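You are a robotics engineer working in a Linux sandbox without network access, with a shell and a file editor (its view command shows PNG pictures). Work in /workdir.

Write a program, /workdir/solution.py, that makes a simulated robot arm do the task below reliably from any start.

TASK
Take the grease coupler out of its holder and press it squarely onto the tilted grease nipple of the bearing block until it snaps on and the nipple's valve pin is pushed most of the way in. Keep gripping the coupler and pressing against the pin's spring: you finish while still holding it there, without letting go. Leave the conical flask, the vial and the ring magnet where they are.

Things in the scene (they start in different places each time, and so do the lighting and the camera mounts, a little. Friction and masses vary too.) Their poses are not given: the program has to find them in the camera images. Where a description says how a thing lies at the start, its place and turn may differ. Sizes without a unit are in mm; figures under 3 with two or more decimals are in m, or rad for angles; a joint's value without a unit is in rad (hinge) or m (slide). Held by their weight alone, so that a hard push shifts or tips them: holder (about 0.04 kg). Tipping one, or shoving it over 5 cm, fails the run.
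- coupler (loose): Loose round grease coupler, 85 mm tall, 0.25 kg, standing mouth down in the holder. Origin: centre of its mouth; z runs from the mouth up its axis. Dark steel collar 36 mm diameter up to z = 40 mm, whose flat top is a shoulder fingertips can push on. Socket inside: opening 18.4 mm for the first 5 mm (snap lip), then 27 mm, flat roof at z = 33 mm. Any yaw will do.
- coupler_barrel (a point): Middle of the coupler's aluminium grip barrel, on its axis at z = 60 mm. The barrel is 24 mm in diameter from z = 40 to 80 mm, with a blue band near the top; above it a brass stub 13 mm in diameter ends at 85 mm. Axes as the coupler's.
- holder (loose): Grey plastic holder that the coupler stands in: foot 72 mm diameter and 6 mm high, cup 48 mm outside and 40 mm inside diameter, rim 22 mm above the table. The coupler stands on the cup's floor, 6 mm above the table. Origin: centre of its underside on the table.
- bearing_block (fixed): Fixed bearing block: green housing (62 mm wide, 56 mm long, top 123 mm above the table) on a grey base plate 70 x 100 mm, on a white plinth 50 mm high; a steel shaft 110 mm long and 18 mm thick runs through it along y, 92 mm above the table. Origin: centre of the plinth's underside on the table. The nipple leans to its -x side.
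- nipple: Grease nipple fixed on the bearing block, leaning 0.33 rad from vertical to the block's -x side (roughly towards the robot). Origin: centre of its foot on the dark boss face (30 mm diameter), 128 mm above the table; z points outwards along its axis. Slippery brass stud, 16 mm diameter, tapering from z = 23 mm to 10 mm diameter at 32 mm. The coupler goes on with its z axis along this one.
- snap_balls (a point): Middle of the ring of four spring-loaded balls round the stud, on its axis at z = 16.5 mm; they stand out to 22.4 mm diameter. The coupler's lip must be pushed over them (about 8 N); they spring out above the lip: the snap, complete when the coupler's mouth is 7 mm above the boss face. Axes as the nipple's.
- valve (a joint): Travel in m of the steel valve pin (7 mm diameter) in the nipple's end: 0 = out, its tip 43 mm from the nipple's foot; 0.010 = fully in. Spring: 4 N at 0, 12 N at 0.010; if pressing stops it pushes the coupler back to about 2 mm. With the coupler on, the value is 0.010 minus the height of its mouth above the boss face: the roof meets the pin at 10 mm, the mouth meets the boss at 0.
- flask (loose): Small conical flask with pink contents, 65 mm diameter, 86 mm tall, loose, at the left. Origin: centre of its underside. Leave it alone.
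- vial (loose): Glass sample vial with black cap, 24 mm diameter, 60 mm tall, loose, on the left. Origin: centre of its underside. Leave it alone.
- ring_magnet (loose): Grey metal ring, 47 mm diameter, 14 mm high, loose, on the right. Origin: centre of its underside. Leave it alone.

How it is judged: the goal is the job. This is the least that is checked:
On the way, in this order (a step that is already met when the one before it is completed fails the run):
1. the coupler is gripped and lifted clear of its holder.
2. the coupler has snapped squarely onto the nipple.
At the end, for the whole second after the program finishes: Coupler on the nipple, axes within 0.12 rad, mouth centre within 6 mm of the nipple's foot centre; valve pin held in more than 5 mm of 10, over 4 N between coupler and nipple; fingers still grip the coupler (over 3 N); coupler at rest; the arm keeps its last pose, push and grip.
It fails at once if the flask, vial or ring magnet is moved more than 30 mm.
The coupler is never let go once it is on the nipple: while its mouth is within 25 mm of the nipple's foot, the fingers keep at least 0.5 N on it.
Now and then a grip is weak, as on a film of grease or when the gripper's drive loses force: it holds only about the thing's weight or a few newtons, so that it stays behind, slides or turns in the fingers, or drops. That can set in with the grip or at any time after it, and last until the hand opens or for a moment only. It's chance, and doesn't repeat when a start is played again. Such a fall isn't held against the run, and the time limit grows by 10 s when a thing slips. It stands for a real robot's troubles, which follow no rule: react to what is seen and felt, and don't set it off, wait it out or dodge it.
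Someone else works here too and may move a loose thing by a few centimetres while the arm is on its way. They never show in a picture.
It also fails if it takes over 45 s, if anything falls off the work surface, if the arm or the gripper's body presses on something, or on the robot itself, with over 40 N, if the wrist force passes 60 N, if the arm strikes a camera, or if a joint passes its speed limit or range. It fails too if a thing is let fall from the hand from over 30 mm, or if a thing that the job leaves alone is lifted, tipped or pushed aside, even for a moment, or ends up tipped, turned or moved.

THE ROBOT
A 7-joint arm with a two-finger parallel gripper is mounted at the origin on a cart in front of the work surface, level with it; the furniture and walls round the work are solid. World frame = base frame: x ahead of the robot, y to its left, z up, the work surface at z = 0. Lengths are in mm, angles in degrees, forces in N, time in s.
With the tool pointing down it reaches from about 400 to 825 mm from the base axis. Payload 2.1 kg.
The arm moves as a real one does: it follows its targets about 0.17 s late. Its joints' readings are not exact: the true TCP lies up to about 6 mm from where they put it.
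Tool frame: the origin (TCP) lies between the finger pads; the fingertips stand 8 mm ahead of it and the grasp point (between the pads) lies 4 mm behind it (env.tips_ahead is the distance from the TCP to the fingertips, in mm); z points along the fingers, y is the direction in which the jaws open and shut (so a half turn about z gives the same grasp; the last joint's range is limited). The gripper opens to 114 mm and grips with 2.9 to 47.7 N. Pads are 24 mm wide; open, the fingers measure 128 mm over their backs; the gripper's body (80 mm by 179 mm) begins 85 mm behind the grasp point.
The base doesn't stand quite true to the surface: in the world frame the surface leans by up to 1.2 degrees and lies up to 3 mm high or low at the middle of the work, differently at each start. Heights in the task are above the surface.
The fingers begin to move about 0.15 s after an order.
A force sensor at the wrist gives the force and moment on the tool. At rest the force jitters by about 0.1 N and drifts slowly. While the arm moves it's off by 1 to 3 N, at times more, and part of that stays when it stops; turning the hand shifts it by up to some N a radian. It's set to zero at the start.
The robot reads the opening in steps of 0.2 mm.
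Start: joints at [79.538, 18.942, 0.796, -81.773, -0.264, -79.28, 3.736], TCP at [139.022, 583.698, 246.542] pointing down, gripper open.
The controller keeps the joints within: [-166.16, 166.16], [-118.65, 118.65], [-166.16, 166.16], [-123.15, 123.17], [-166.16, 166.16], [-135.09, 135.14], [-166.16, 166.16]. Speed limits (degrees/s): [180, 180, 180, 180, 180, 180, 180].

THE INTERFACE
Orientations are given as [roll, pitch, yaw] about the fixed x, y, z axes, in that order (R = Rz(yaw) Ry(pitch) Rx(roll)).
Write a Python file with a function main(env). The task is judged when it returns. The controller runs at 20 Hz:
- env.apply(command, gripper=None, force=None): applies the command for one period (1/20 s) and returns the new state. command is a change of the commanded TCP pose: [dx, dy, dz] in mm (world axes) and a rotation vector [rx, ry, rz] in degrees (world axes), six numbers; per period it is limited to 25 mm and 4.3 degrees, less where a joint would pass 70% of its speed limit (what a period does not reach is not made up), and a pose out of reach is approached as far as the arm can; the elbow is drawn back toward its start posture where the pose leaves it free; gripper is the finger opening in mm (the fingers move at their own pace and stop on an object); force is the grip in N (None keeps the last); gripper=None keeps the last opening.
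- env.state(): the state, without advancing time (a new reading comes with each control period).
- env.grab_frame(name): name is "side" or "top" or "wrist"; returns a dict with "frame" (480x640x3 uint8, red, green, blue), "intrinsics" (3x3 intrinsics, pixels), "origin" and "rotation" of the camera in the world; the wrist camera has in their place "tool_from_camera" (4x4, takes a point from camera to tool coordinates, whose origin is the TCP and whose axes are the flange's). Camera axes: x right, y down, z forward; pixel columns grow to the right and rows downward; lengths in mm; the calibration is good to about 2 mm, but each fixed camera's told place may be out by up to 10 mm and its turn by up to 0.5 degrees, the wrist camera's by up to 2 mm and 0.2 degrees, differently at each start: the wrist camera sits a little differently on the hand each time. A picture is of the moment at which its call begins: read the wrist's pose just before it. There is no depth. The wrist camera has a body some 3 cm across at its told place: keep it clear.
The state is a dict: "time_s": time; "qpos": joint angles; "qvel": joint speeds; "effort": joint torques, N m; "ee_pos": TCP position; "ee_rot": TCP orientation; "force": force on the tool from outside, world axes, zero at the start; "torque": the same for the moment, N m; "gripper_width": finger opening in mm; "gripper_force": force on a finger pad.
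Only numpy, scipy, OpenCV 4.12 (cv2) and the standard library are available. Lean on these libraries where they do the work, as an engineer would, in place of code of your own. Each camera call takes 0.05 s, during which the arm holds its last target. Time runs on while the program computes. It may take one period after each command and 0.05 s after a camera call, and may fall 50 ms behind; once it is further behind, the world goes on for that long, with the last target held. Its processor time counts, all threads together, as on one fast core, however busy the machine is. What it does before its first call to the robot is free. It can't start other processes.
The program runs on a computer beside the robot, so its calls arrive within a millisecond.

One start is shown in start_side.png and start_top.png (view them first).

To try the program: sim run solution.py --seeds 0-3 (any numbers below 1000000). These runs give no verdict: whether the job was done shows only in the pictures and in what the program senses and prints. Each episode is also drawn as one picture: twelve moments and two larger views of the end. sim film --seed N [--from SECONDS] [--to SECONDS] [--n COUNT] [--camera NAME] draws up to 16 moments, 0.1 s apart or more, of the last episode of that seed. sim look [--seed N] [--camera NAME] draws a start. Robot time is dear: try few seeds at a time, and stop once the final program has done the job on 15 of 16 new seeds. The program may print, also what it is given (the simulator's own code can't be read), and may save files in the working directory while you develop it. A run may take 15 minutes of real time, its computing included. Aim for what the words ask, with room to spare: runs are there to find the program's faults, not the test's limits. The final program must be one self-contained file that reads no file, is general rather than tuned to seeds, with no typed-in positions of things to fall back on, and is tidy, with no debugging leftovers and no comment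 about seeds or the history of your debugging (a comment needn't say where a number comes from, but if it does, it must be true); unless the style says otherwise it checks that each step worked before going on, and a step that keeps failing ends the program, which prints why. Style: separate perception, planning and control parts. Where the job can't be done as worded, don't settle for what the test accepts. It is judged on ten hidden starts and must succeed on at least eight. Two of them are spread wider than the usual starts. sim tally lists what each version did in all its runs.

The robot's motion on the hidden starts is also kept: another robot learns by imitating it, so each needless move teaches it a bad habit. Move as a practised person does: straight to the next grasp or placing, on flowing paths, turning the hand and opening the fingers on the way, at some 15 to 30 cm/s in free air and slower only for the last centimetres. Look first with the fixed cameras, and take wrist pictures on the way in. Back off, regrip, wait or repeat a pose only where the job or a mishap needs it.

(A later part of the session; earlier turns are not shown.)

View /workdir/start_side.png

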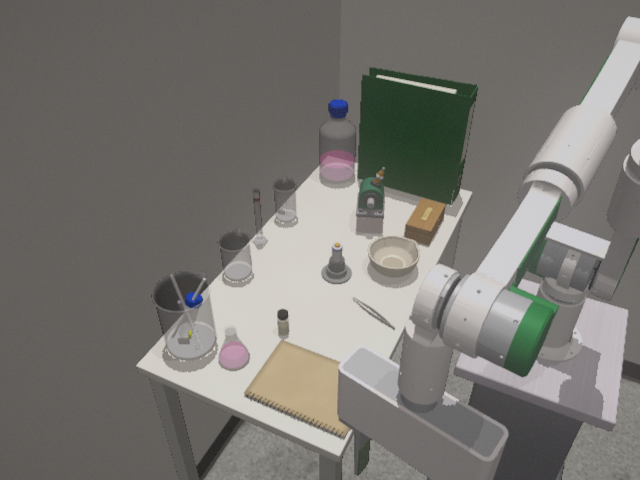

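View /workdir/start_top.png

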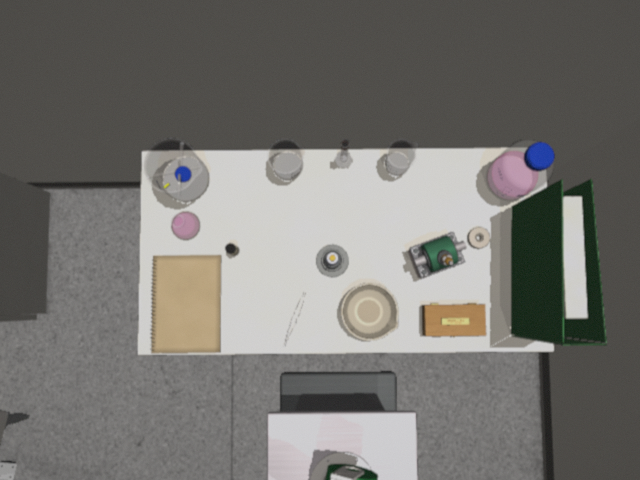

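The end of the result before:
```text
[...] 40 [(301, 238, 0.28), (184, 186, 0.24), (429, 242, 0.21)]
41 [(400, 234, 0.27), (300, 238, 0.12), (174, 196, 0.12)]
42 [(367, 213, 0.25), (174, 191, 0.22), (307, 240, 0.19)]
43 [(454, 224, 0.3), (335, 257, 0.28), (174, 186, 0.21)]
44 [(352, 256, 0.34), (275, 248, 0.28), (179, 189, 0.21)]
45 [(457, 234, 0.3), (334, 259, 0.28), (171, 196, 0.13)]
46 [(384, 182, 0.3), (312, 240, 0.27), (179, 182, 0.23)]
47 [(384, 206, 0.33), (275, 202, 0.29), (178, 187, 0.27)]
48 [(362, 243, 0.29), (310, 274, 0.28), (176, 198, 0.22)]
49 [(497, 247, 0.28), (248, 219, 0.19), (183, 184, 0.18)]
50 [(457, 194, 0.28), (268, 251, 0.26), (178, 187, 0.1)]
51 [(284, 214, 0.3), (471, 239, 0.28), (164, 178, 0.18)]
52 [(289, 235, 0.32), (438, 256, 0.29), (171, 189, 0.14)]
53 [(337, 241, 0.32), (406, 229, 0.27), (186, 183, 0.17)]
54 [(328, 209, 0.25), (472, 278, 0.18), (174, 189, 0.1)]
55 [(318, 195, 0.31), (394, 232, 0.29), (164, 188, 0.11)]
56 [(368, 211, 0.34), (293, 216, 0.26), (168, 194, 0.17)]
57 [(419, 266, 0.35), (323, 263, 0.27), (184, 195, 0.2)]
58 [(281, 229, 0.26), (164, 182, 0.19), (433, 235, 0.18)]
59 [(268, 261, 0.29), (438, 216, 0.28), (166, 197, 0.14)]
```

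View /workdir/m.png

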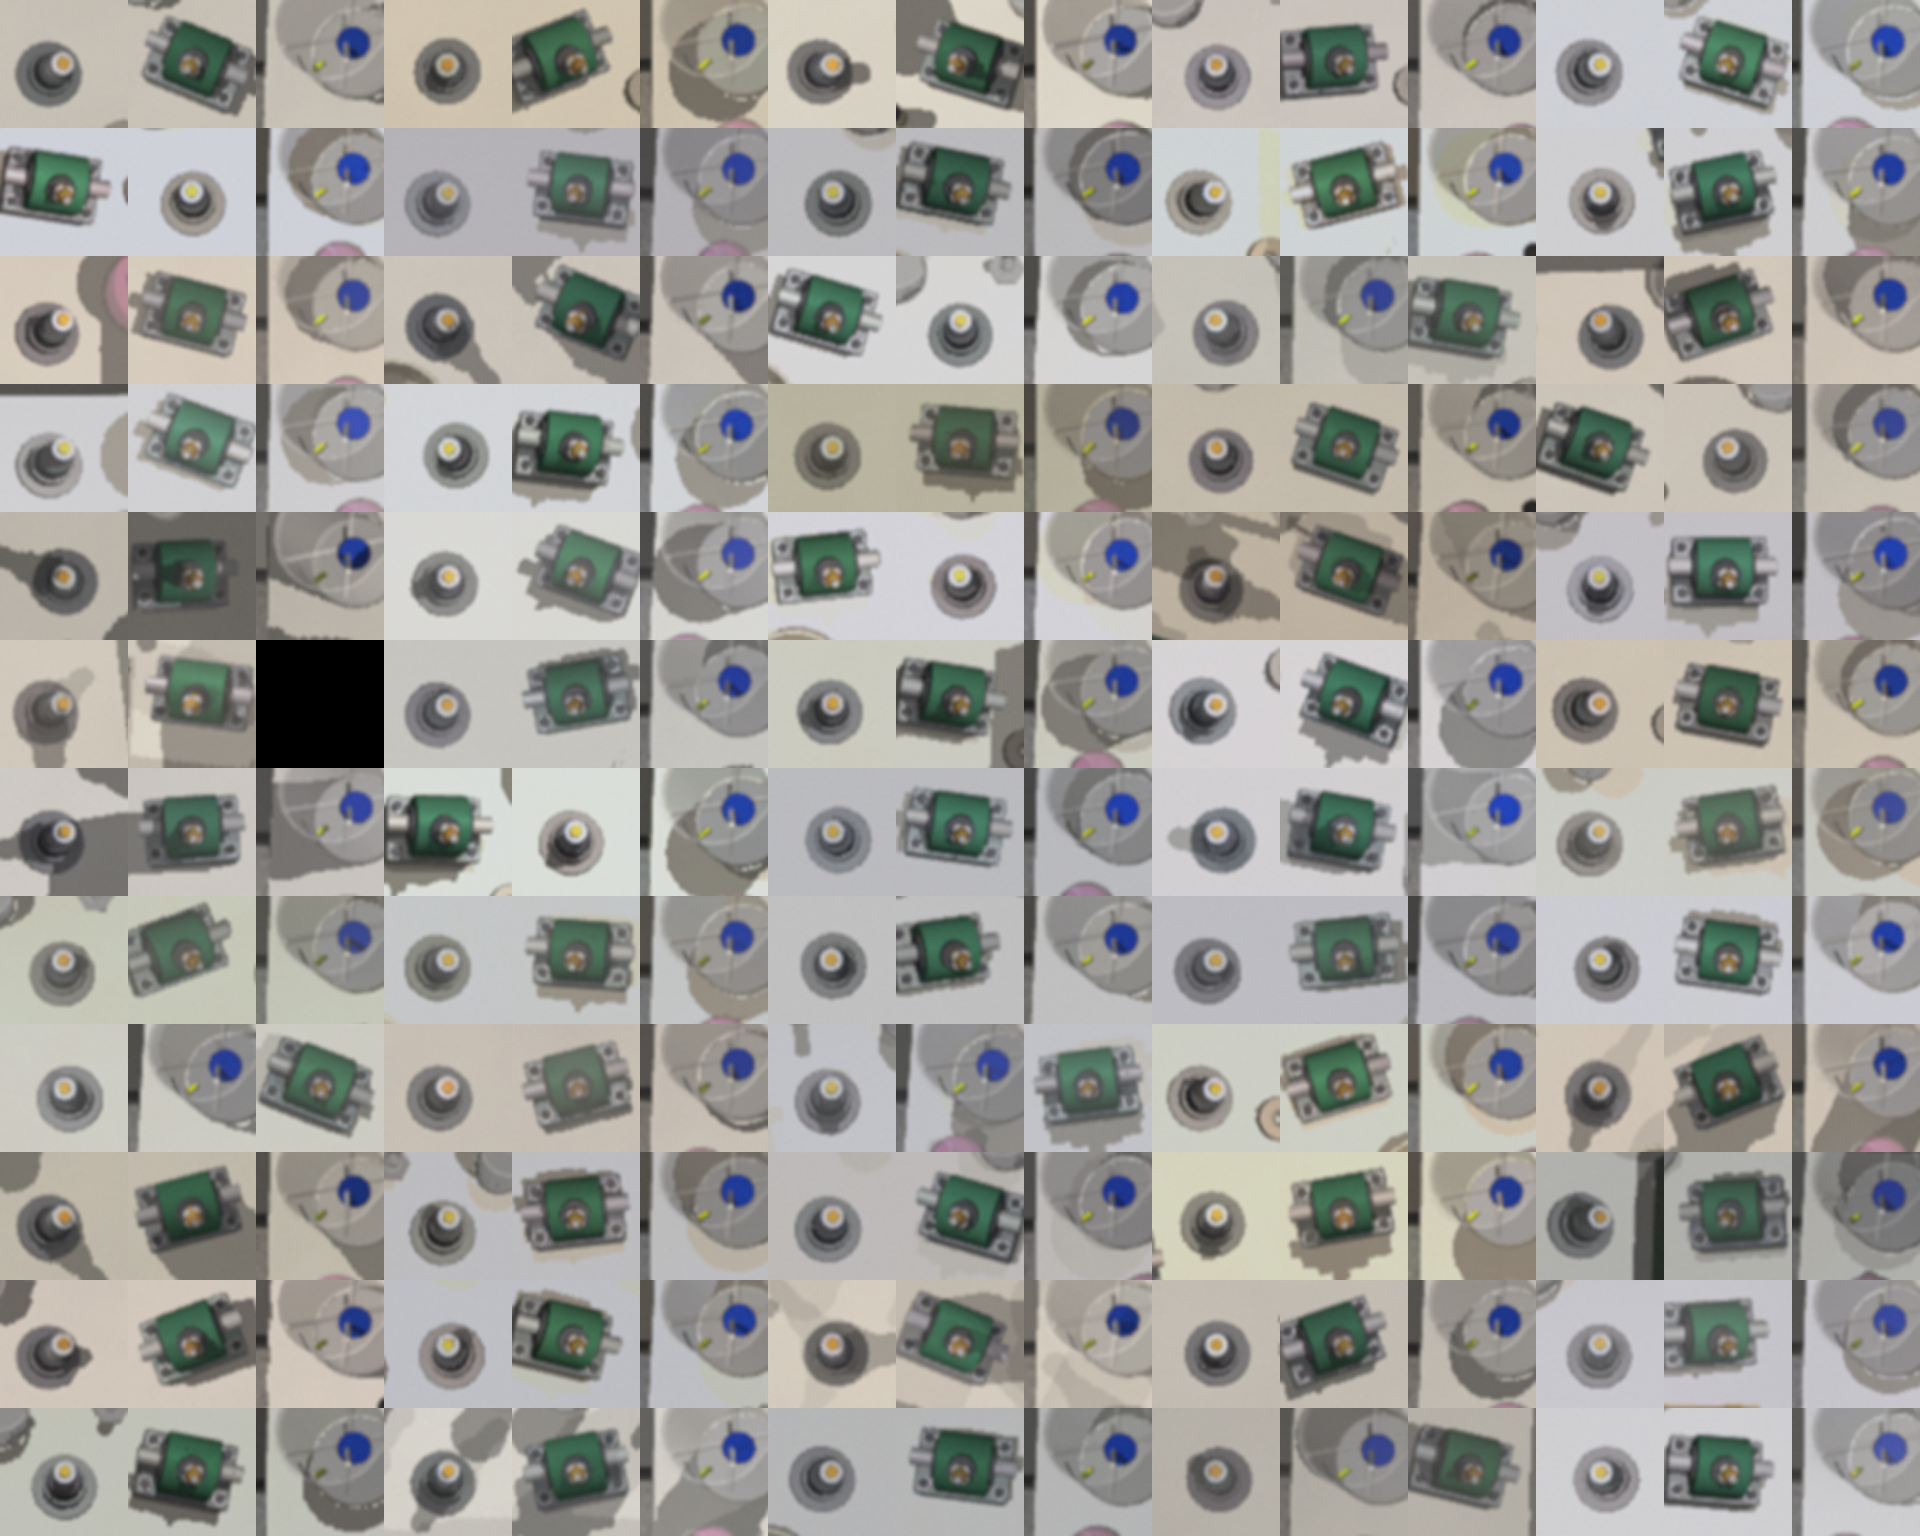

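```bash
cd /workdir; cat > dev/explore.py <<'E'
import numpy as np, cv2, pickle, time
from scipy.spatial.transform import Rotation as Ro
def rot(e): return Ro.from_euler('xyz',e,degrees=True)
def spots(im,s):
    f=cv2.GaussianBlur(im.astype(np.float32),(0,0),.7); r,g,b=cv2.split(f)
    brass=cv2.GaussianBlur((np.minimum(r,1.3*g)-b)/(r+b+20),(0,0),1.2*s)
    dog=brass-cv2.dilate(brass,np.pad(np.zeros((13*s,13*s),np.uint8),1,constant_values=1))
    green=((g-np.maximum(r,b))/(g+20)>.1)
    mx=(dog==cv2.dilate(dog,np.ones((9,9))))&(dog>.08)
    vs,us=np.nonzero(mx); o=np.argsort(-dog[vs,us])[:3]
    return [(us[k],vs[k],green[vs[k]-16:vs[k]+16,us[k]-16:us[k]+16].mean()) for k in o],green
def hit(K,o,R,u,v,z):
    d=R@np.linalg.solve(K,[u,v,1]); return o+d*(z-o[2])/d[2]
def main(env):
    log=[];frames=[]
    s=env.state(); P=s['ee_pos'].copy(); Q=rot(s['ee_rot'])
    def shot(n,tag):
        st=env.state(); f=env.grab_frame(n); f['state']=st; f['name']=n; f['tag']=tag; frames.append(f); return f
    top=shot('top','start'); shot('side','start')
    sp,green=spots(top['frame'],1)
    c=[x for x in sp if x[2]<.05][0]; b=max(sp,key=lambda x:x[2])
    H=lambda u,v,z: hit(top['intrinsics'],top['origin'],rot(top['rotation']).as_matrix(),u,v,z)
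    C=H(c[0],c[1],91); B=H(b[0],b[1],150)
    vs,us=np.nonzero(green); k=np.hypot(us-b[0],vs-b[1])<30
    pts=np.array([H(u,v,105)[:2] for u,v in zip(us[k],vs[k])],np.float32)
    yaw=(cv2.minAreaRect(pts)[2]+45)%90-45
    print(C,B,yaw)
    def step(p,q,g=None,f=None):
        nonlocal P,Q
        st=env.apply(np.r_[p-P,(q*Q.inv()).as_rotvec(degrees=True)],g,f); P,Q=p,q
        log.append(dict(st,cmd=p.copy(),cq=q.as_euler('xyz',degrees=True))); return st
    def move(p,q,T,tag,every=0,g=None,f=None,bulge=np.zeros(3)):
        p0,q0=P.copy(),Q; n=int(T*20); rv=(q*q0.inv()).as_rotvec()
        for i in range(1,n+1):
            a=.5-.5*np.cos(np.pi*i/n); step(p0+a*(p-p0)+4*a*(1-a)*bulge,Ro.from_rotvec(a*rv)*q0,g,f)
            if every and i%every==0: shot('wrist',tag)
    az=np.degrees(np.arctan2(C[1],C[0])); q=rot([180,0,az])
    move(np.r_[C[:2],220],q,3.5,'swing',10,g=70,bulge=np.array([90,50,10.]))
    move(P,q,.5,'')
    def find():
        f=shot('wrist','above'); st=f['state']; T=f['tool_from_camera']; R=rot(st['ee_rot']).as_matrix()
        o=st['ee_pos']+R@T[:3,3]; Rc=R@T[:3,:3]
        im=f['frame'].astype(np.float32); r,g,bb=cv2.split(im)
        m=((np.minimum(r,1.3*g)-bb)/(r+bb+20)>.25).astype(np.uint8)
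        n,l,sts,ce=cv2.connectedComponentsWithStats(m)
        cand=[hit(f['intrinsics'],o,Rc,*ce[i],90) for i in range(1,n) if sts[i,4]>100]
        return min(cand,key=lambda x:np.linalg.norm(x-C))
    C=find(); print(C)
    move(np.r_[C[:2],120],q,1,'down',4); move(P,q,.5,''); C=find(); print(C)
    move(np.r_[C[:2],62],q,1,'down',5); move(P,q,.4,''); shot('wrist','pre')
    move(P,q,1.2,'close',8,g=0,f=40)
    move(np.r_[C[:2],260],q,1.5,'lift',10)
    ax=Ro.from_euler('z',yaw,degrees=True).apply([-np.sin(.33),0,np.cos(.33)])
    tilt=Ro.from_rotvec(np.cross([0,0,1],ax)/np.sin(.33)*.33)
    q2=tilt*rot([180,0,np.degrees(np.arctan2(B[1],B[0]))])
    foot=B-23*ax
    move(foot+ax*(48+130),q2,2,'carry',4); move(P,q2,.5,''); shot('wrist','hover')
    move(foot+ax*(48+62),q2,1,'appr',4); move(P,q2,.5,''); shot('wrist','hover2'); shot('side','h'); shot('top','h')
    pickle.dump(dict(log=log,frames=frames,C=C,foot=foot,yaw=yaw),open('data/ex_%d_%d.pkl'%(c[0],c[1]),'wb'))
E
sim run dev/explore.py --seeds 0-1; ls data
```

```text
seed 0: ran (17.2 s)
  peaks (forces smoothed over 0.04 s; joint_speed as a share of its limit): {'wrist_N': 3.0, 'joint_speed': 0.21}
  printed:
    [ 561.76624509 -197.2572827    91.        ] [573.84071455  52.25649571 150.        ] -22.869903564453125
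    [ 555.1649664  -200.82091292   90.        ]
    [ 555.55064555 -201.09994173   90.        ]
seed 1: ran (17.2 s)
  peaks (forces smoothed over 0.04 s; joint_speed as a share of its limit): {'wrist_N': 3.48, 'joint_speed': 0.14}
  printed:
    [477.86878671  58.24693745  91.        ] [ 483.05855798 -194.38532542  150.        ] 19.952852249145508
    [482.36148069  43.39298613  90.        ]
    [482.98543182  43.48364366  90.        ]
seed 0 drawn, picture: /workdir/pics/film_4_0.png
seed 1 drawn, picture: /workdir/pics/film_4_1.png
2 run
ex_321_248.pkl
ex_451_225.pkl
start_1799221363817.pkl
start_1799221363850.pkl
```

```bash
cd /workdir; python3 -c "
import cv2,numpy as np,pickle
np.set_printoptions(precision=2,suppress=True,linewidth=200)
d=pickle.load(open('data/ex_451_225.pkl','rb'))
fr=[f for f in d['frames'] if f['name']=='wrist']
print([(i,f['tag']) for i,f in enumerate(fr)])
sel=[4,6,7,12,13,17,18,20,23,30,34,len(fr)-1]
cv2.imwrite('m.png',np.vstack([np.hstack([fr[i]['frame'][...,::-1] for i in sel[k:k+3]]) for k in range(0,12,3)]))
for l in d['log'][::4]: print(round(l['time_s'],2),l['cmd'],l['ee_pos']-l['cmd'],l['ee_rot'],l['cq'],l['force'],round(l['gripper_width'],1),round(l['gripper_force'],1))
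print(d['log'][-1]['qpos'])
"
```

View /workdir/m.png

View /workdir/pics/film_4_0.png

```text
[(0, 'swing'), (1, 'swing'), (2, 'swing'), (3, 'swing'), (4, 'swing'), (5, 'swing'), (6, 'swing'), (7, 'above'), (8, 'down'), (9, 'down'), (10, 'down'), (11, 'down'), (12, 'down'), (13, 'above'), (14, 'down'), (15, 'down'), (16, 'down'), (17, 'down'), (18, 'pre'), (19, 'close'), (20, 'close'), (21, 'close'), (22, 'lift'), (23, 'lift'), (24, 'lift'), (25, 'carry'), (26, 'carry'), (27, 'carry'), (28, 'carry'), (29, 'carry'), (30, 'carry'), (31, 'carry'), (32, 'carry'), (33, 'carry'), (34, 'carry'), (35, 'hover'), (36, 'appr'), (37, 'appr'), (38, 'appr'), (39, 'appr'), (40, 'appr'), (41, 'hover2')]
0.15 [137.68 585.14 246.4 ] [-0.38  0.32  0.03] [-179.92   -0.2    76.7 ] [-179.92   -0.19   76.65] [ 0.01  0.12 -0.06] 113.6 0.0
0.35 [147.06 578.1  246.56] [-8.94  7.    1.11] [-179.91   -0.32   76.62] [-179.92   -0.19   75.5 ] [-0.52  1.62  0.52] 105.3 0.0
0.55 [168.27 561.67 246.87] [-15.8   12.7    1.19] [-179.98   -0.18   74.94] [-179.92   -0.18   72.84] [-0.18  0.63 -1.45] 78.9 0.0
0.8 [199.71 535.87 247.24] [-18.53  16.46   0.29] [179.99  -0.05  71.38] [-179.91   -0.17   68.76] [-0.13  0.31 -0.71] 70.0 0.0
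1.0 [239.1  500.83 247.51] [-29.08  26.05   0.14] [180.    -0.01  67.54] [-179.91   -0.16   63.39] [ 1.58  0.22 -1.18] 70.0 0.0
1.25 [283.68 456.84 247.5 ] [-21.76  22.87   0.57] [179.96   0.07  60.37] [-179.91   -0.14   56.91] [ 1.61 -0.53  0.05] 70.0 0.0
1.45 [330.49 404.48 247.04] [-34.93  40.06   0.5 ] [-179.91    0.02   55.34] [-179.91   -0.13   49.51] [ 2.42 -2.42 -0.08] 70.0 0.0
1.65 [376.69 344.66 246.  ] [-34.45  46.66   1.13] [-179.97    0.03   47.91] [-179.91   -0.11   41.45] [ 4.1  -0.3   2.23] 70.0 0.0
1.9 [419.78 278.77 244.3 ] [-26.84  43.07   1.8 ] [179.97   0.15  38.7 ] [-179.91   -0.09   32.98] [ 5.94 -3.5   0.15] 70.0 0.0
2.1 [457.83 208.61 241.93] [-27.7   54.81   3.36] [-179.9    -0.06   31.35] [-179.92   -0.07   24.37] [ 5.   -3.25  1.86] 70.0 0.0
2.35 [489.62 136.44 238.98] [-17.14  37.8    1.73] [-179.98    0.15   20.7 ] [-179.93   -0.05   15.9 ] [ 7.71 -5.48 -1.14] 70.0 0.0
2.55 [514.67  64.88 235.59] [-20.4   54.23   2.39] [-179.82    0.39   14.22] [-179.94   -0.04    7.84] [ 5.98 -5.47 -0.15] 70.0 0.0
2.75 [533.18  -3.21 231.98] [-14.77  53.16   2.83] [-179.88    0.21    6.44] [-179.96   -0.02    0.45] [ 8.34 -4.95 -2.35] 70.0 0.0
3.0 [545.91 -64.9  228.43] [-10.45  41.13   2.63] [-179.94    0.41   -1.66] [-179.97   -0.01   -6.04] [  5.58 -11.63   0.92] 70.0 0.0
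3.2 [ 553.97 -117.34  225.22] [-6.17 40.76  2.72] [-179.92    0.15   -7.23] [-179.98   -0.01  -11.4 ] [  6.5  -10.    -0.13] 70.0 0.0
3.45 [ 558.59 -158.04  222.61] [-4.32 17.85  2.08] [179.85   0.15 -13.66] [-179.99   -0.    -15.48] [  6.08 -11.64   1.08] 70.0 0.0
3.65 [ 560.9  -184.97  220.83] [-2.51 18.57  1.94] [180.     0.15 -16.32] [-180.     -0.    -18.14] [  6.16 -10.61  -0.89] 70.0 0.0
3.85 [ 561.73 -196.76  220.03] [-1.81  5.39  1.34] [179.92   0.16 -18.77] [-180.    -0.   -19.3] [  7.16 -11.69   0.2 ] 70.0 0.0
4.1 [ 561.77 -197.26  220.  ] [ 1.12 -1.3  -0.01] [179.94   0.21 -19.44] [-180.      0.    -19.35] [  6.76 -11.16   0.01] 70.0 0.0
4.3 [ 561.77 -197.26  220.  ] [ 3.05  0.2  -1.02] [179.88   0.32 -19.24] [-180.      0.    -19.35] [  6.66 -11.07   0.2 ] 70.0 0.0
4.55 [ 561.73 -197.28  219.38] [ 2.94 -1.22  1.09] [179.9    0.13 -19.36] [-180.      0.    -19.35] [  6.93 -10.47  -0.13] 70.0 0.0
4.8 [ 560.8  -197.78  205.36] [ 2.51 -1.47  9.02] [179.92   0.17 -19.45] [-180.      0.    -19.35] [  6.38 -11.16  -0.55] 70.0 0.0
5.05 [ 558.98 -198.76  177.82] [ 2.76 -1.31 17.93] [179.97   0.01 -19.46] [-180.      0.    -19.35] [  6.47 -11.35  -0.36] 70.0 0.0
5.3 [ 556.97 -199.85  147.3 ] [ 2.79 -1.08 17.52] [179.94   0.15 -19.49] [-180.      0.    -19.35] [  7.32 -11.55  -0.94] 70.0 0.0
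5.55 [ 555.52 -200.63  125.45] [ 2.38 -1.29 11.49] [179.92   0.22 -19.46] [-180.      0.    -19.35] [  6.53 -10.6    0.88] 70.0 0.0
5.8 [ 555.16 -200.82  120.  ] [ 1.85 -1.67  2.49] [179.92   0.2  -19.42] [-180.      0.    -19.35] [  6.93 -10.93  -0.09] 70.0 0.0
6.0 [ 555.16 -200.82  120.  ] [ 1.74 -1.77 -0.34] [179.9    0.25 -19.43] [-180.      0.    -19.35] [  7.26 -10.63   0.44] 70.0 0.0
6.2 [ 555.16 -200.82  120.  ] [ 1.44 -1.66 -1.79] [179.88   0.37 -19.44] [-180.      0.    -19.35] [  6.67 -10.76   0.03] 70.0 0.0
6.45 [ 555.19 -200.84  116.84] [ 1.73 -1.78  2.43] [179.91   0.22 -19.45] [-180.      0.    -19.35] [  6.6  -10.71  -0.  ] 70.0 0.0
6.7 [ 555.27 -200.9   104.17] [ 1.98 -1.77 10.38] [179.95   0.01 -19.45] [-180.      0.    -19.35] [  7.42 -10.88   0.71] 70.0 0.0
6.95 [ 555.39 -200.98   86.46] [ 1.7  -1.59 11.13] [179.94   0.11 -19.45] [-180.      0.    -19.35] [  6.31 -10.79   0.36] 70.0 0.0
7.15 [ 555.49 -201.06   70.49] [ 1.82 -1.72 12.33] [179.92   0.14 -19.45] [-180.      0.    -19.35] [  7.15 -10.08   1.09] 70.0 0.0
7.4 [ 555.55 -201.1    62.36] [ 1.7  -1.74  5.83] [179.92   0.19 -19.45] [-180.      0.    -19.35] [  6.52 -10.63   0.76] 70.0 0.0
7.65 [ 555.55 -201.1    62.  ] [ 1.74 -1.76  0.65] [179.92   0.18 -19.45] [-180.      0.    -19.35] [  6.56 -10.98   0.03] 70.0 0.0
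7.85 [ 555.55 -201.1    62.  ] [ 1.62 -1.73 -0.42] [179.91   0.24 -19.45] [-180.      0.    -19.35] [  6.81 -10.83   0.01] 70.0 0.0
8.1 [ 555.55 -201.1    62.  ] [ 1.35 -1.67 -1.45] [179.9    0.34 -19.45] [-180.      0.    -19.35] [  6.94 -10.54   0.28] 70.0 0.0
8.3 [ 555.55 -201.1    62.  ] [ 1.5  -1.68 -0.89] [179.91   0.28 -19.45] [-180.      0.    -19.35] [  7.01 -10.96  -0.07] 48.8 0.0
8.55 [ 555.55 -201.1    62.  ] [ 1.78 -1.43 -0.21] [179.94   0.21 -19.5 ] [-180.      0.    -19.35] [  6.86 -10.81  -0.91] 23.3 39.9
8.75 [ 555.55 -201.1    62.  ] [ 1.63 -1.49 -0.2 ] [179.93   0.22 -19.47] [-180.      0.    -19.35] [  6.98 -10.7   -1.49] 23.3 39.9
9.0 [ 555.55 -201.1    62.  ] [ 1.45 -1.61 -0.19] [179.92   0.23 -19.46] [-180.      0.    -19.35] [  6.76 -10.7   -2.05] 23.3 39.9
9.2 [ 555.55 -201.1    62.  ] [ 1.45 -1.65 -0.19] [179.92   0.23 -19.46] [-180.      0.    -19.35] [  6.74 -10.76  -2.61] 23.3 39.9
9.45 [ 555.55 -201.1    66.85] [ 1.72 -1.81 -4.44] [179.92   0.17 -19.46] [-180.      0.    -19.35] [  6.86 -10.76  -2.53] 23.3 39.9
9.65 [ 555.55 -201.1    87.43] [ -1.3   -0.86 -17.61] [179.91   0.55 -19.46] [-180.      0.    -19.35] [  7.41 -11.71  -2.88] 23.3 39.9
9.9 [ 555.55 -201.1   120.73] [  1.95  -2.   -19.18] [179.91   0.1  -19.45] [-180.      0.    -19.35] [  5.74 -10.21  -2.68] 23.3 39.9
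10.1 [ 555.55 -201.1   161.  ] [  0.98  -1.45 -30.69] [179.92   0.33 -19.45] [-180.      0.    -19.35] [  7.52 -10.9   -3.14] 23.3 39.9
10.3 [ 555.55 -201.1   201.27] [  1.92  -1.8  -31.44] [179.93   0.17 -19.45] [-180.      0.    -19.35] [  6.82 -11.7   -1.83] 23.3 39.9
10.55 [ 555.55 -201.1   234.57] [  1.53  -1.67 -22.92] [179.93   0.2  -19.46] [-180.      0.    -19.35] [  7.36 -11.14  -2.11] 23.3 39.9
10.75 [ 555.55 -201.1   255.15] [  1.61  -1.74 -16.  ] [179.92   0.2  -19.45] [-180.      0.    -19.35] [  6.42 -12.16  -1.15] 23.3 39.9
11.0 [ 555.51 -200.68  260.06] [ 1.93 -2.23 -2.44] [179.92   0.14 -19.45] [179.99  -0.03 -19.31] [  7.02 -11.    -2.71] 23.3 39.9
11.25 [ 554.49 -190.71  261.39] [  3.46 -10.05   1.13] [179.83  -0.32 -19.23] [179.8   -0.7  -18.42] [  6.96 -10.92  -1.92] 23.3 39.9
11.5 [ 552.2  -168.41  264.39] [  2.19 -16.18  -0.76] [179.54  -1.04 -17.87] [179.32  -2.18 -16.42] [  6.82 -11.13  -4.65] 23.3 39.9
11.75 [ 548.87 -135.95  268.75] [  2.3  -20.2   -1.82] [178.91  -2.68 -15.31] [178.54  -4.31 -13.48] [  5.98 -11.9   -1.17] 23.3 39.9
12.0 [544.82 -96.51 274.04] [  3.42 -24.16  -2.45] [178.    -5.12 -12.08] [177.44  -6.83  -9.86] [  6.91 -11.14  -2.44] 23.3 39.9
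12.25 [540.46 -53.96 279.76] [  3.73 -26.05  -2.76] [176.8   -7.73  -8.32] [176.06  -9.47  -5.87] [ 6.79 -7.82 -1.28] 23.3 39.9
12.5 [536.2  -12.45 285.33] [  3.76 -25.41  -2.78] [175.34 -10.32  -4.32] [174.53 -11.95  -1.88] [ 5.93 -7.2  -1.27] 23.3 39.9
12.75 [532.47  23.95 290.22] [  3.68 -21.92  -2.47] [173.82 -12.66  -0.43] [173.03 -14.03   1.7 ] [ 5.07 -9.26  0.58] 23.3 39.9
13.0 [529.62  51.67 293.94] [  3.17 -16.06  -1.91] [172.48 -14.52   2.87] [171.8  -15.55   4.49] [ 6.78 -8.41 -0.01] 23.3 39.9
13.25 [527.95  68.01 296.13] [ 2.57 -9.64 -1.08] [171.45 -15.78   5.17] [171.03 -16.42   6.16] [ 6.92 -6.44 -0.04] 23.3 39.9
13.5 [527.56  71.78 296.64] [ 1.88 -2.04 -0.14] [170.91 -16.35   6.36] [170.84 -16.61   6.54] [ 6.5  -6.51 -0.28] 23.3 39.9
13.7 [527.56  71.78 296.64] [ 1.49 -1.6   0.17] [170.8  -16.44   6.44] [170.84 -16.61   6.54] [ 6.95 -7.24 -0.12] 23.3 39.9
13.9 [527.56  71.78 296.64] [ 0.75 -2.14  0.21] [170.79 -16.45   6.41] [170.84 -16.61   6.54] [ 6.69 -7.33  0.14] 23.3 39.9
14.15 [528.67  71.31 293.13] [-0.35 -1.71  2.5 ] [170.77 -16.37   6.42] [170.84 -16.61   6.54] [ 6.64 -6.45  0.14] 23.3 39.9
14.4 [533.11  69.44 279.07] [ 0.3   0.16 12.55] [170.85 -16.73   6.42] [170.84 -16.61   6.54] [ 7.51 -7.89  0.42] 23.3 39.9
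14.65 [539.3   66.82 259.44] [-1.74  0.29 14.64] [170.82 -16.56   6.41] [170.84 -16.61   6.54] [ 6.42 -7.59  0.72] 23.3 39.9
14.9 [544.89  64.47 241.73] [-1.73 -0.11 12.32] [170.8  -16.48   6.41] [170.84 -16.61   6.54] [ 6.1  -7.66 -0.29] 23.3 39.9
15.15 [547.74  63.27 232.7 ] [-0.01 -0.98  5.97] [170.8  -16.45   6.41] [170.84 -16.61   6.54] [ 6.05 -6.54 -0.07] 23.3 39.9
15.4 [547.87  63.21 232.31] [ 1.6  -1.67  0.7 ] [170.8  -16.45   6.41] [170.84 -16.61   6.54] [ 6.81 -7.24  0.13] 23.3 39.9
15.6 [547.87  63.21 232.31] [ 1.55 -1.91  0.05] [170.77 -16.44   6.4 ] [170.84 -16.61   6.54] [ 6.91 -7.66  0.22] 23.3 39.9
[  16.96    3.87    0.45 -105.49  -14.58  -57.12   18.82]
```

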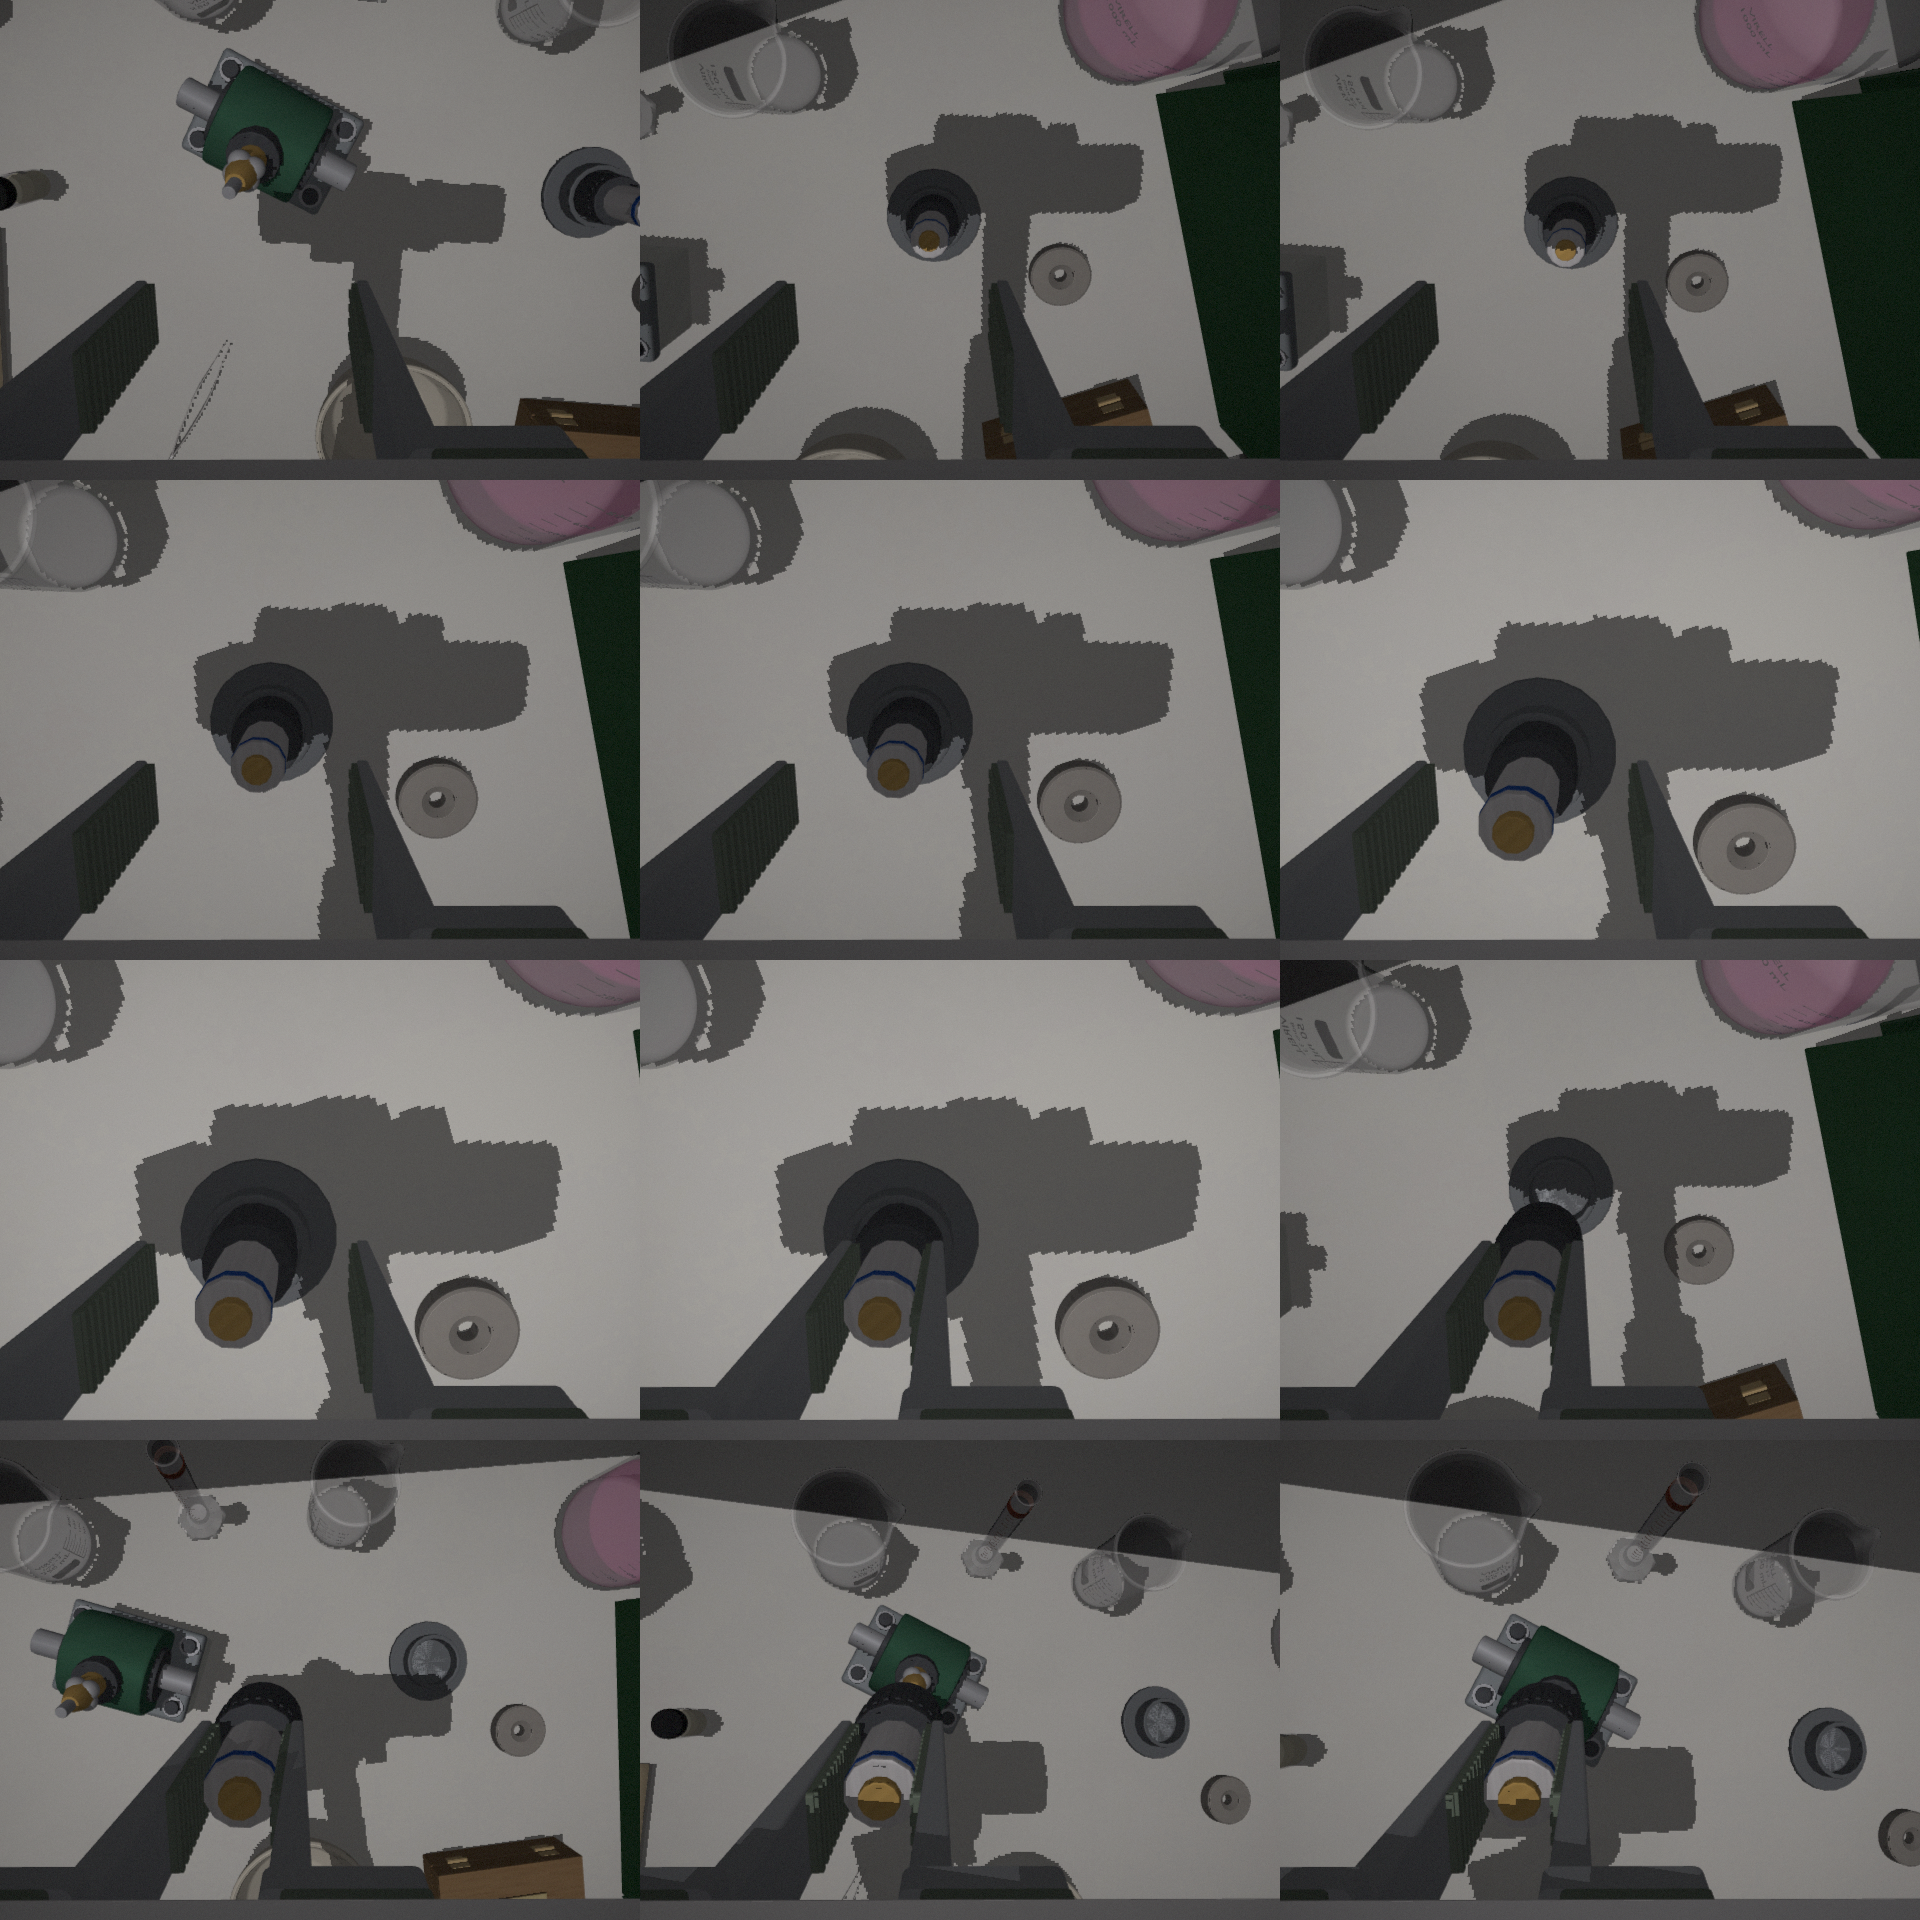

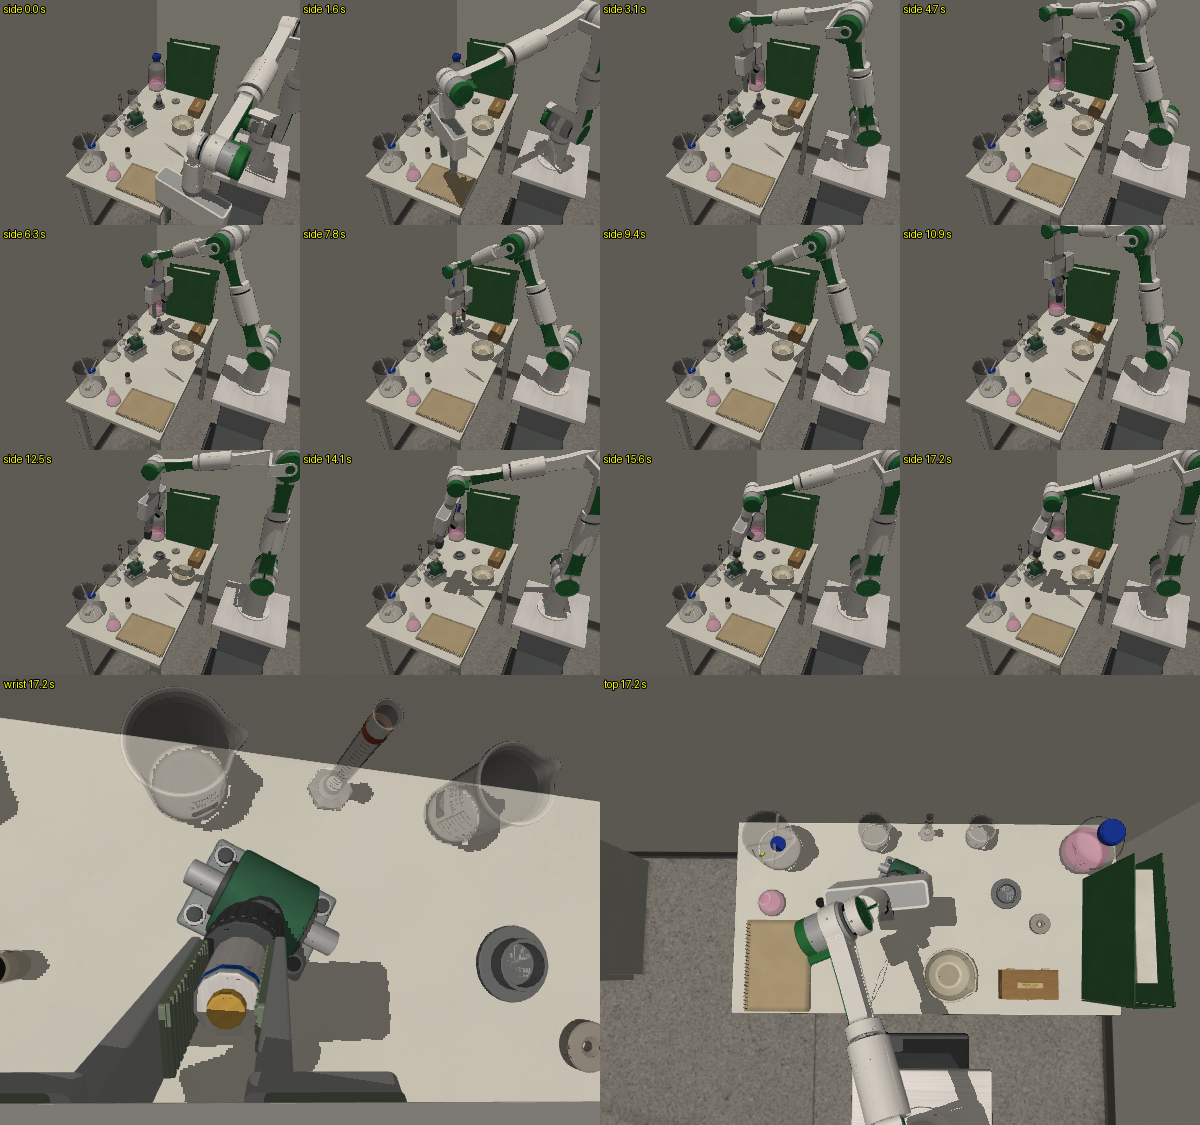

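```bash
cd /workdir; python3 -c "
import cv2,numpy as np,pickle
d=pickle.load(open('data/ex_451_225.pkl','rb')); e=pickle.load(open('data/ex_321_248.pkl','rb'))
fr=[f for f in d['frames'] if f['name']=='wrist'];gr=[f for f in e['frames'] if f['name']=='wrist']
def c(f,u,v,r=106): return cv2.resize(cv2.convertScaleAbs(cv2.getRectSubPix(f['frame'],(2*r,2*r),(u,v))[...,::-1].copy(),alpha=1.6),(636,636),interpolation=cv2.INTER_CUBIC)
cv2.imwrite('m.png',np.vstack([np.hstack([c(fr[4],268,130),c(fr[30],120,220),c(fr[41],245,320)]),np.hstack([c(fr[18],255,300),c(gr[30],480,220),c(gr[41],245,320)])]))
"
```

View /workdir/m.png

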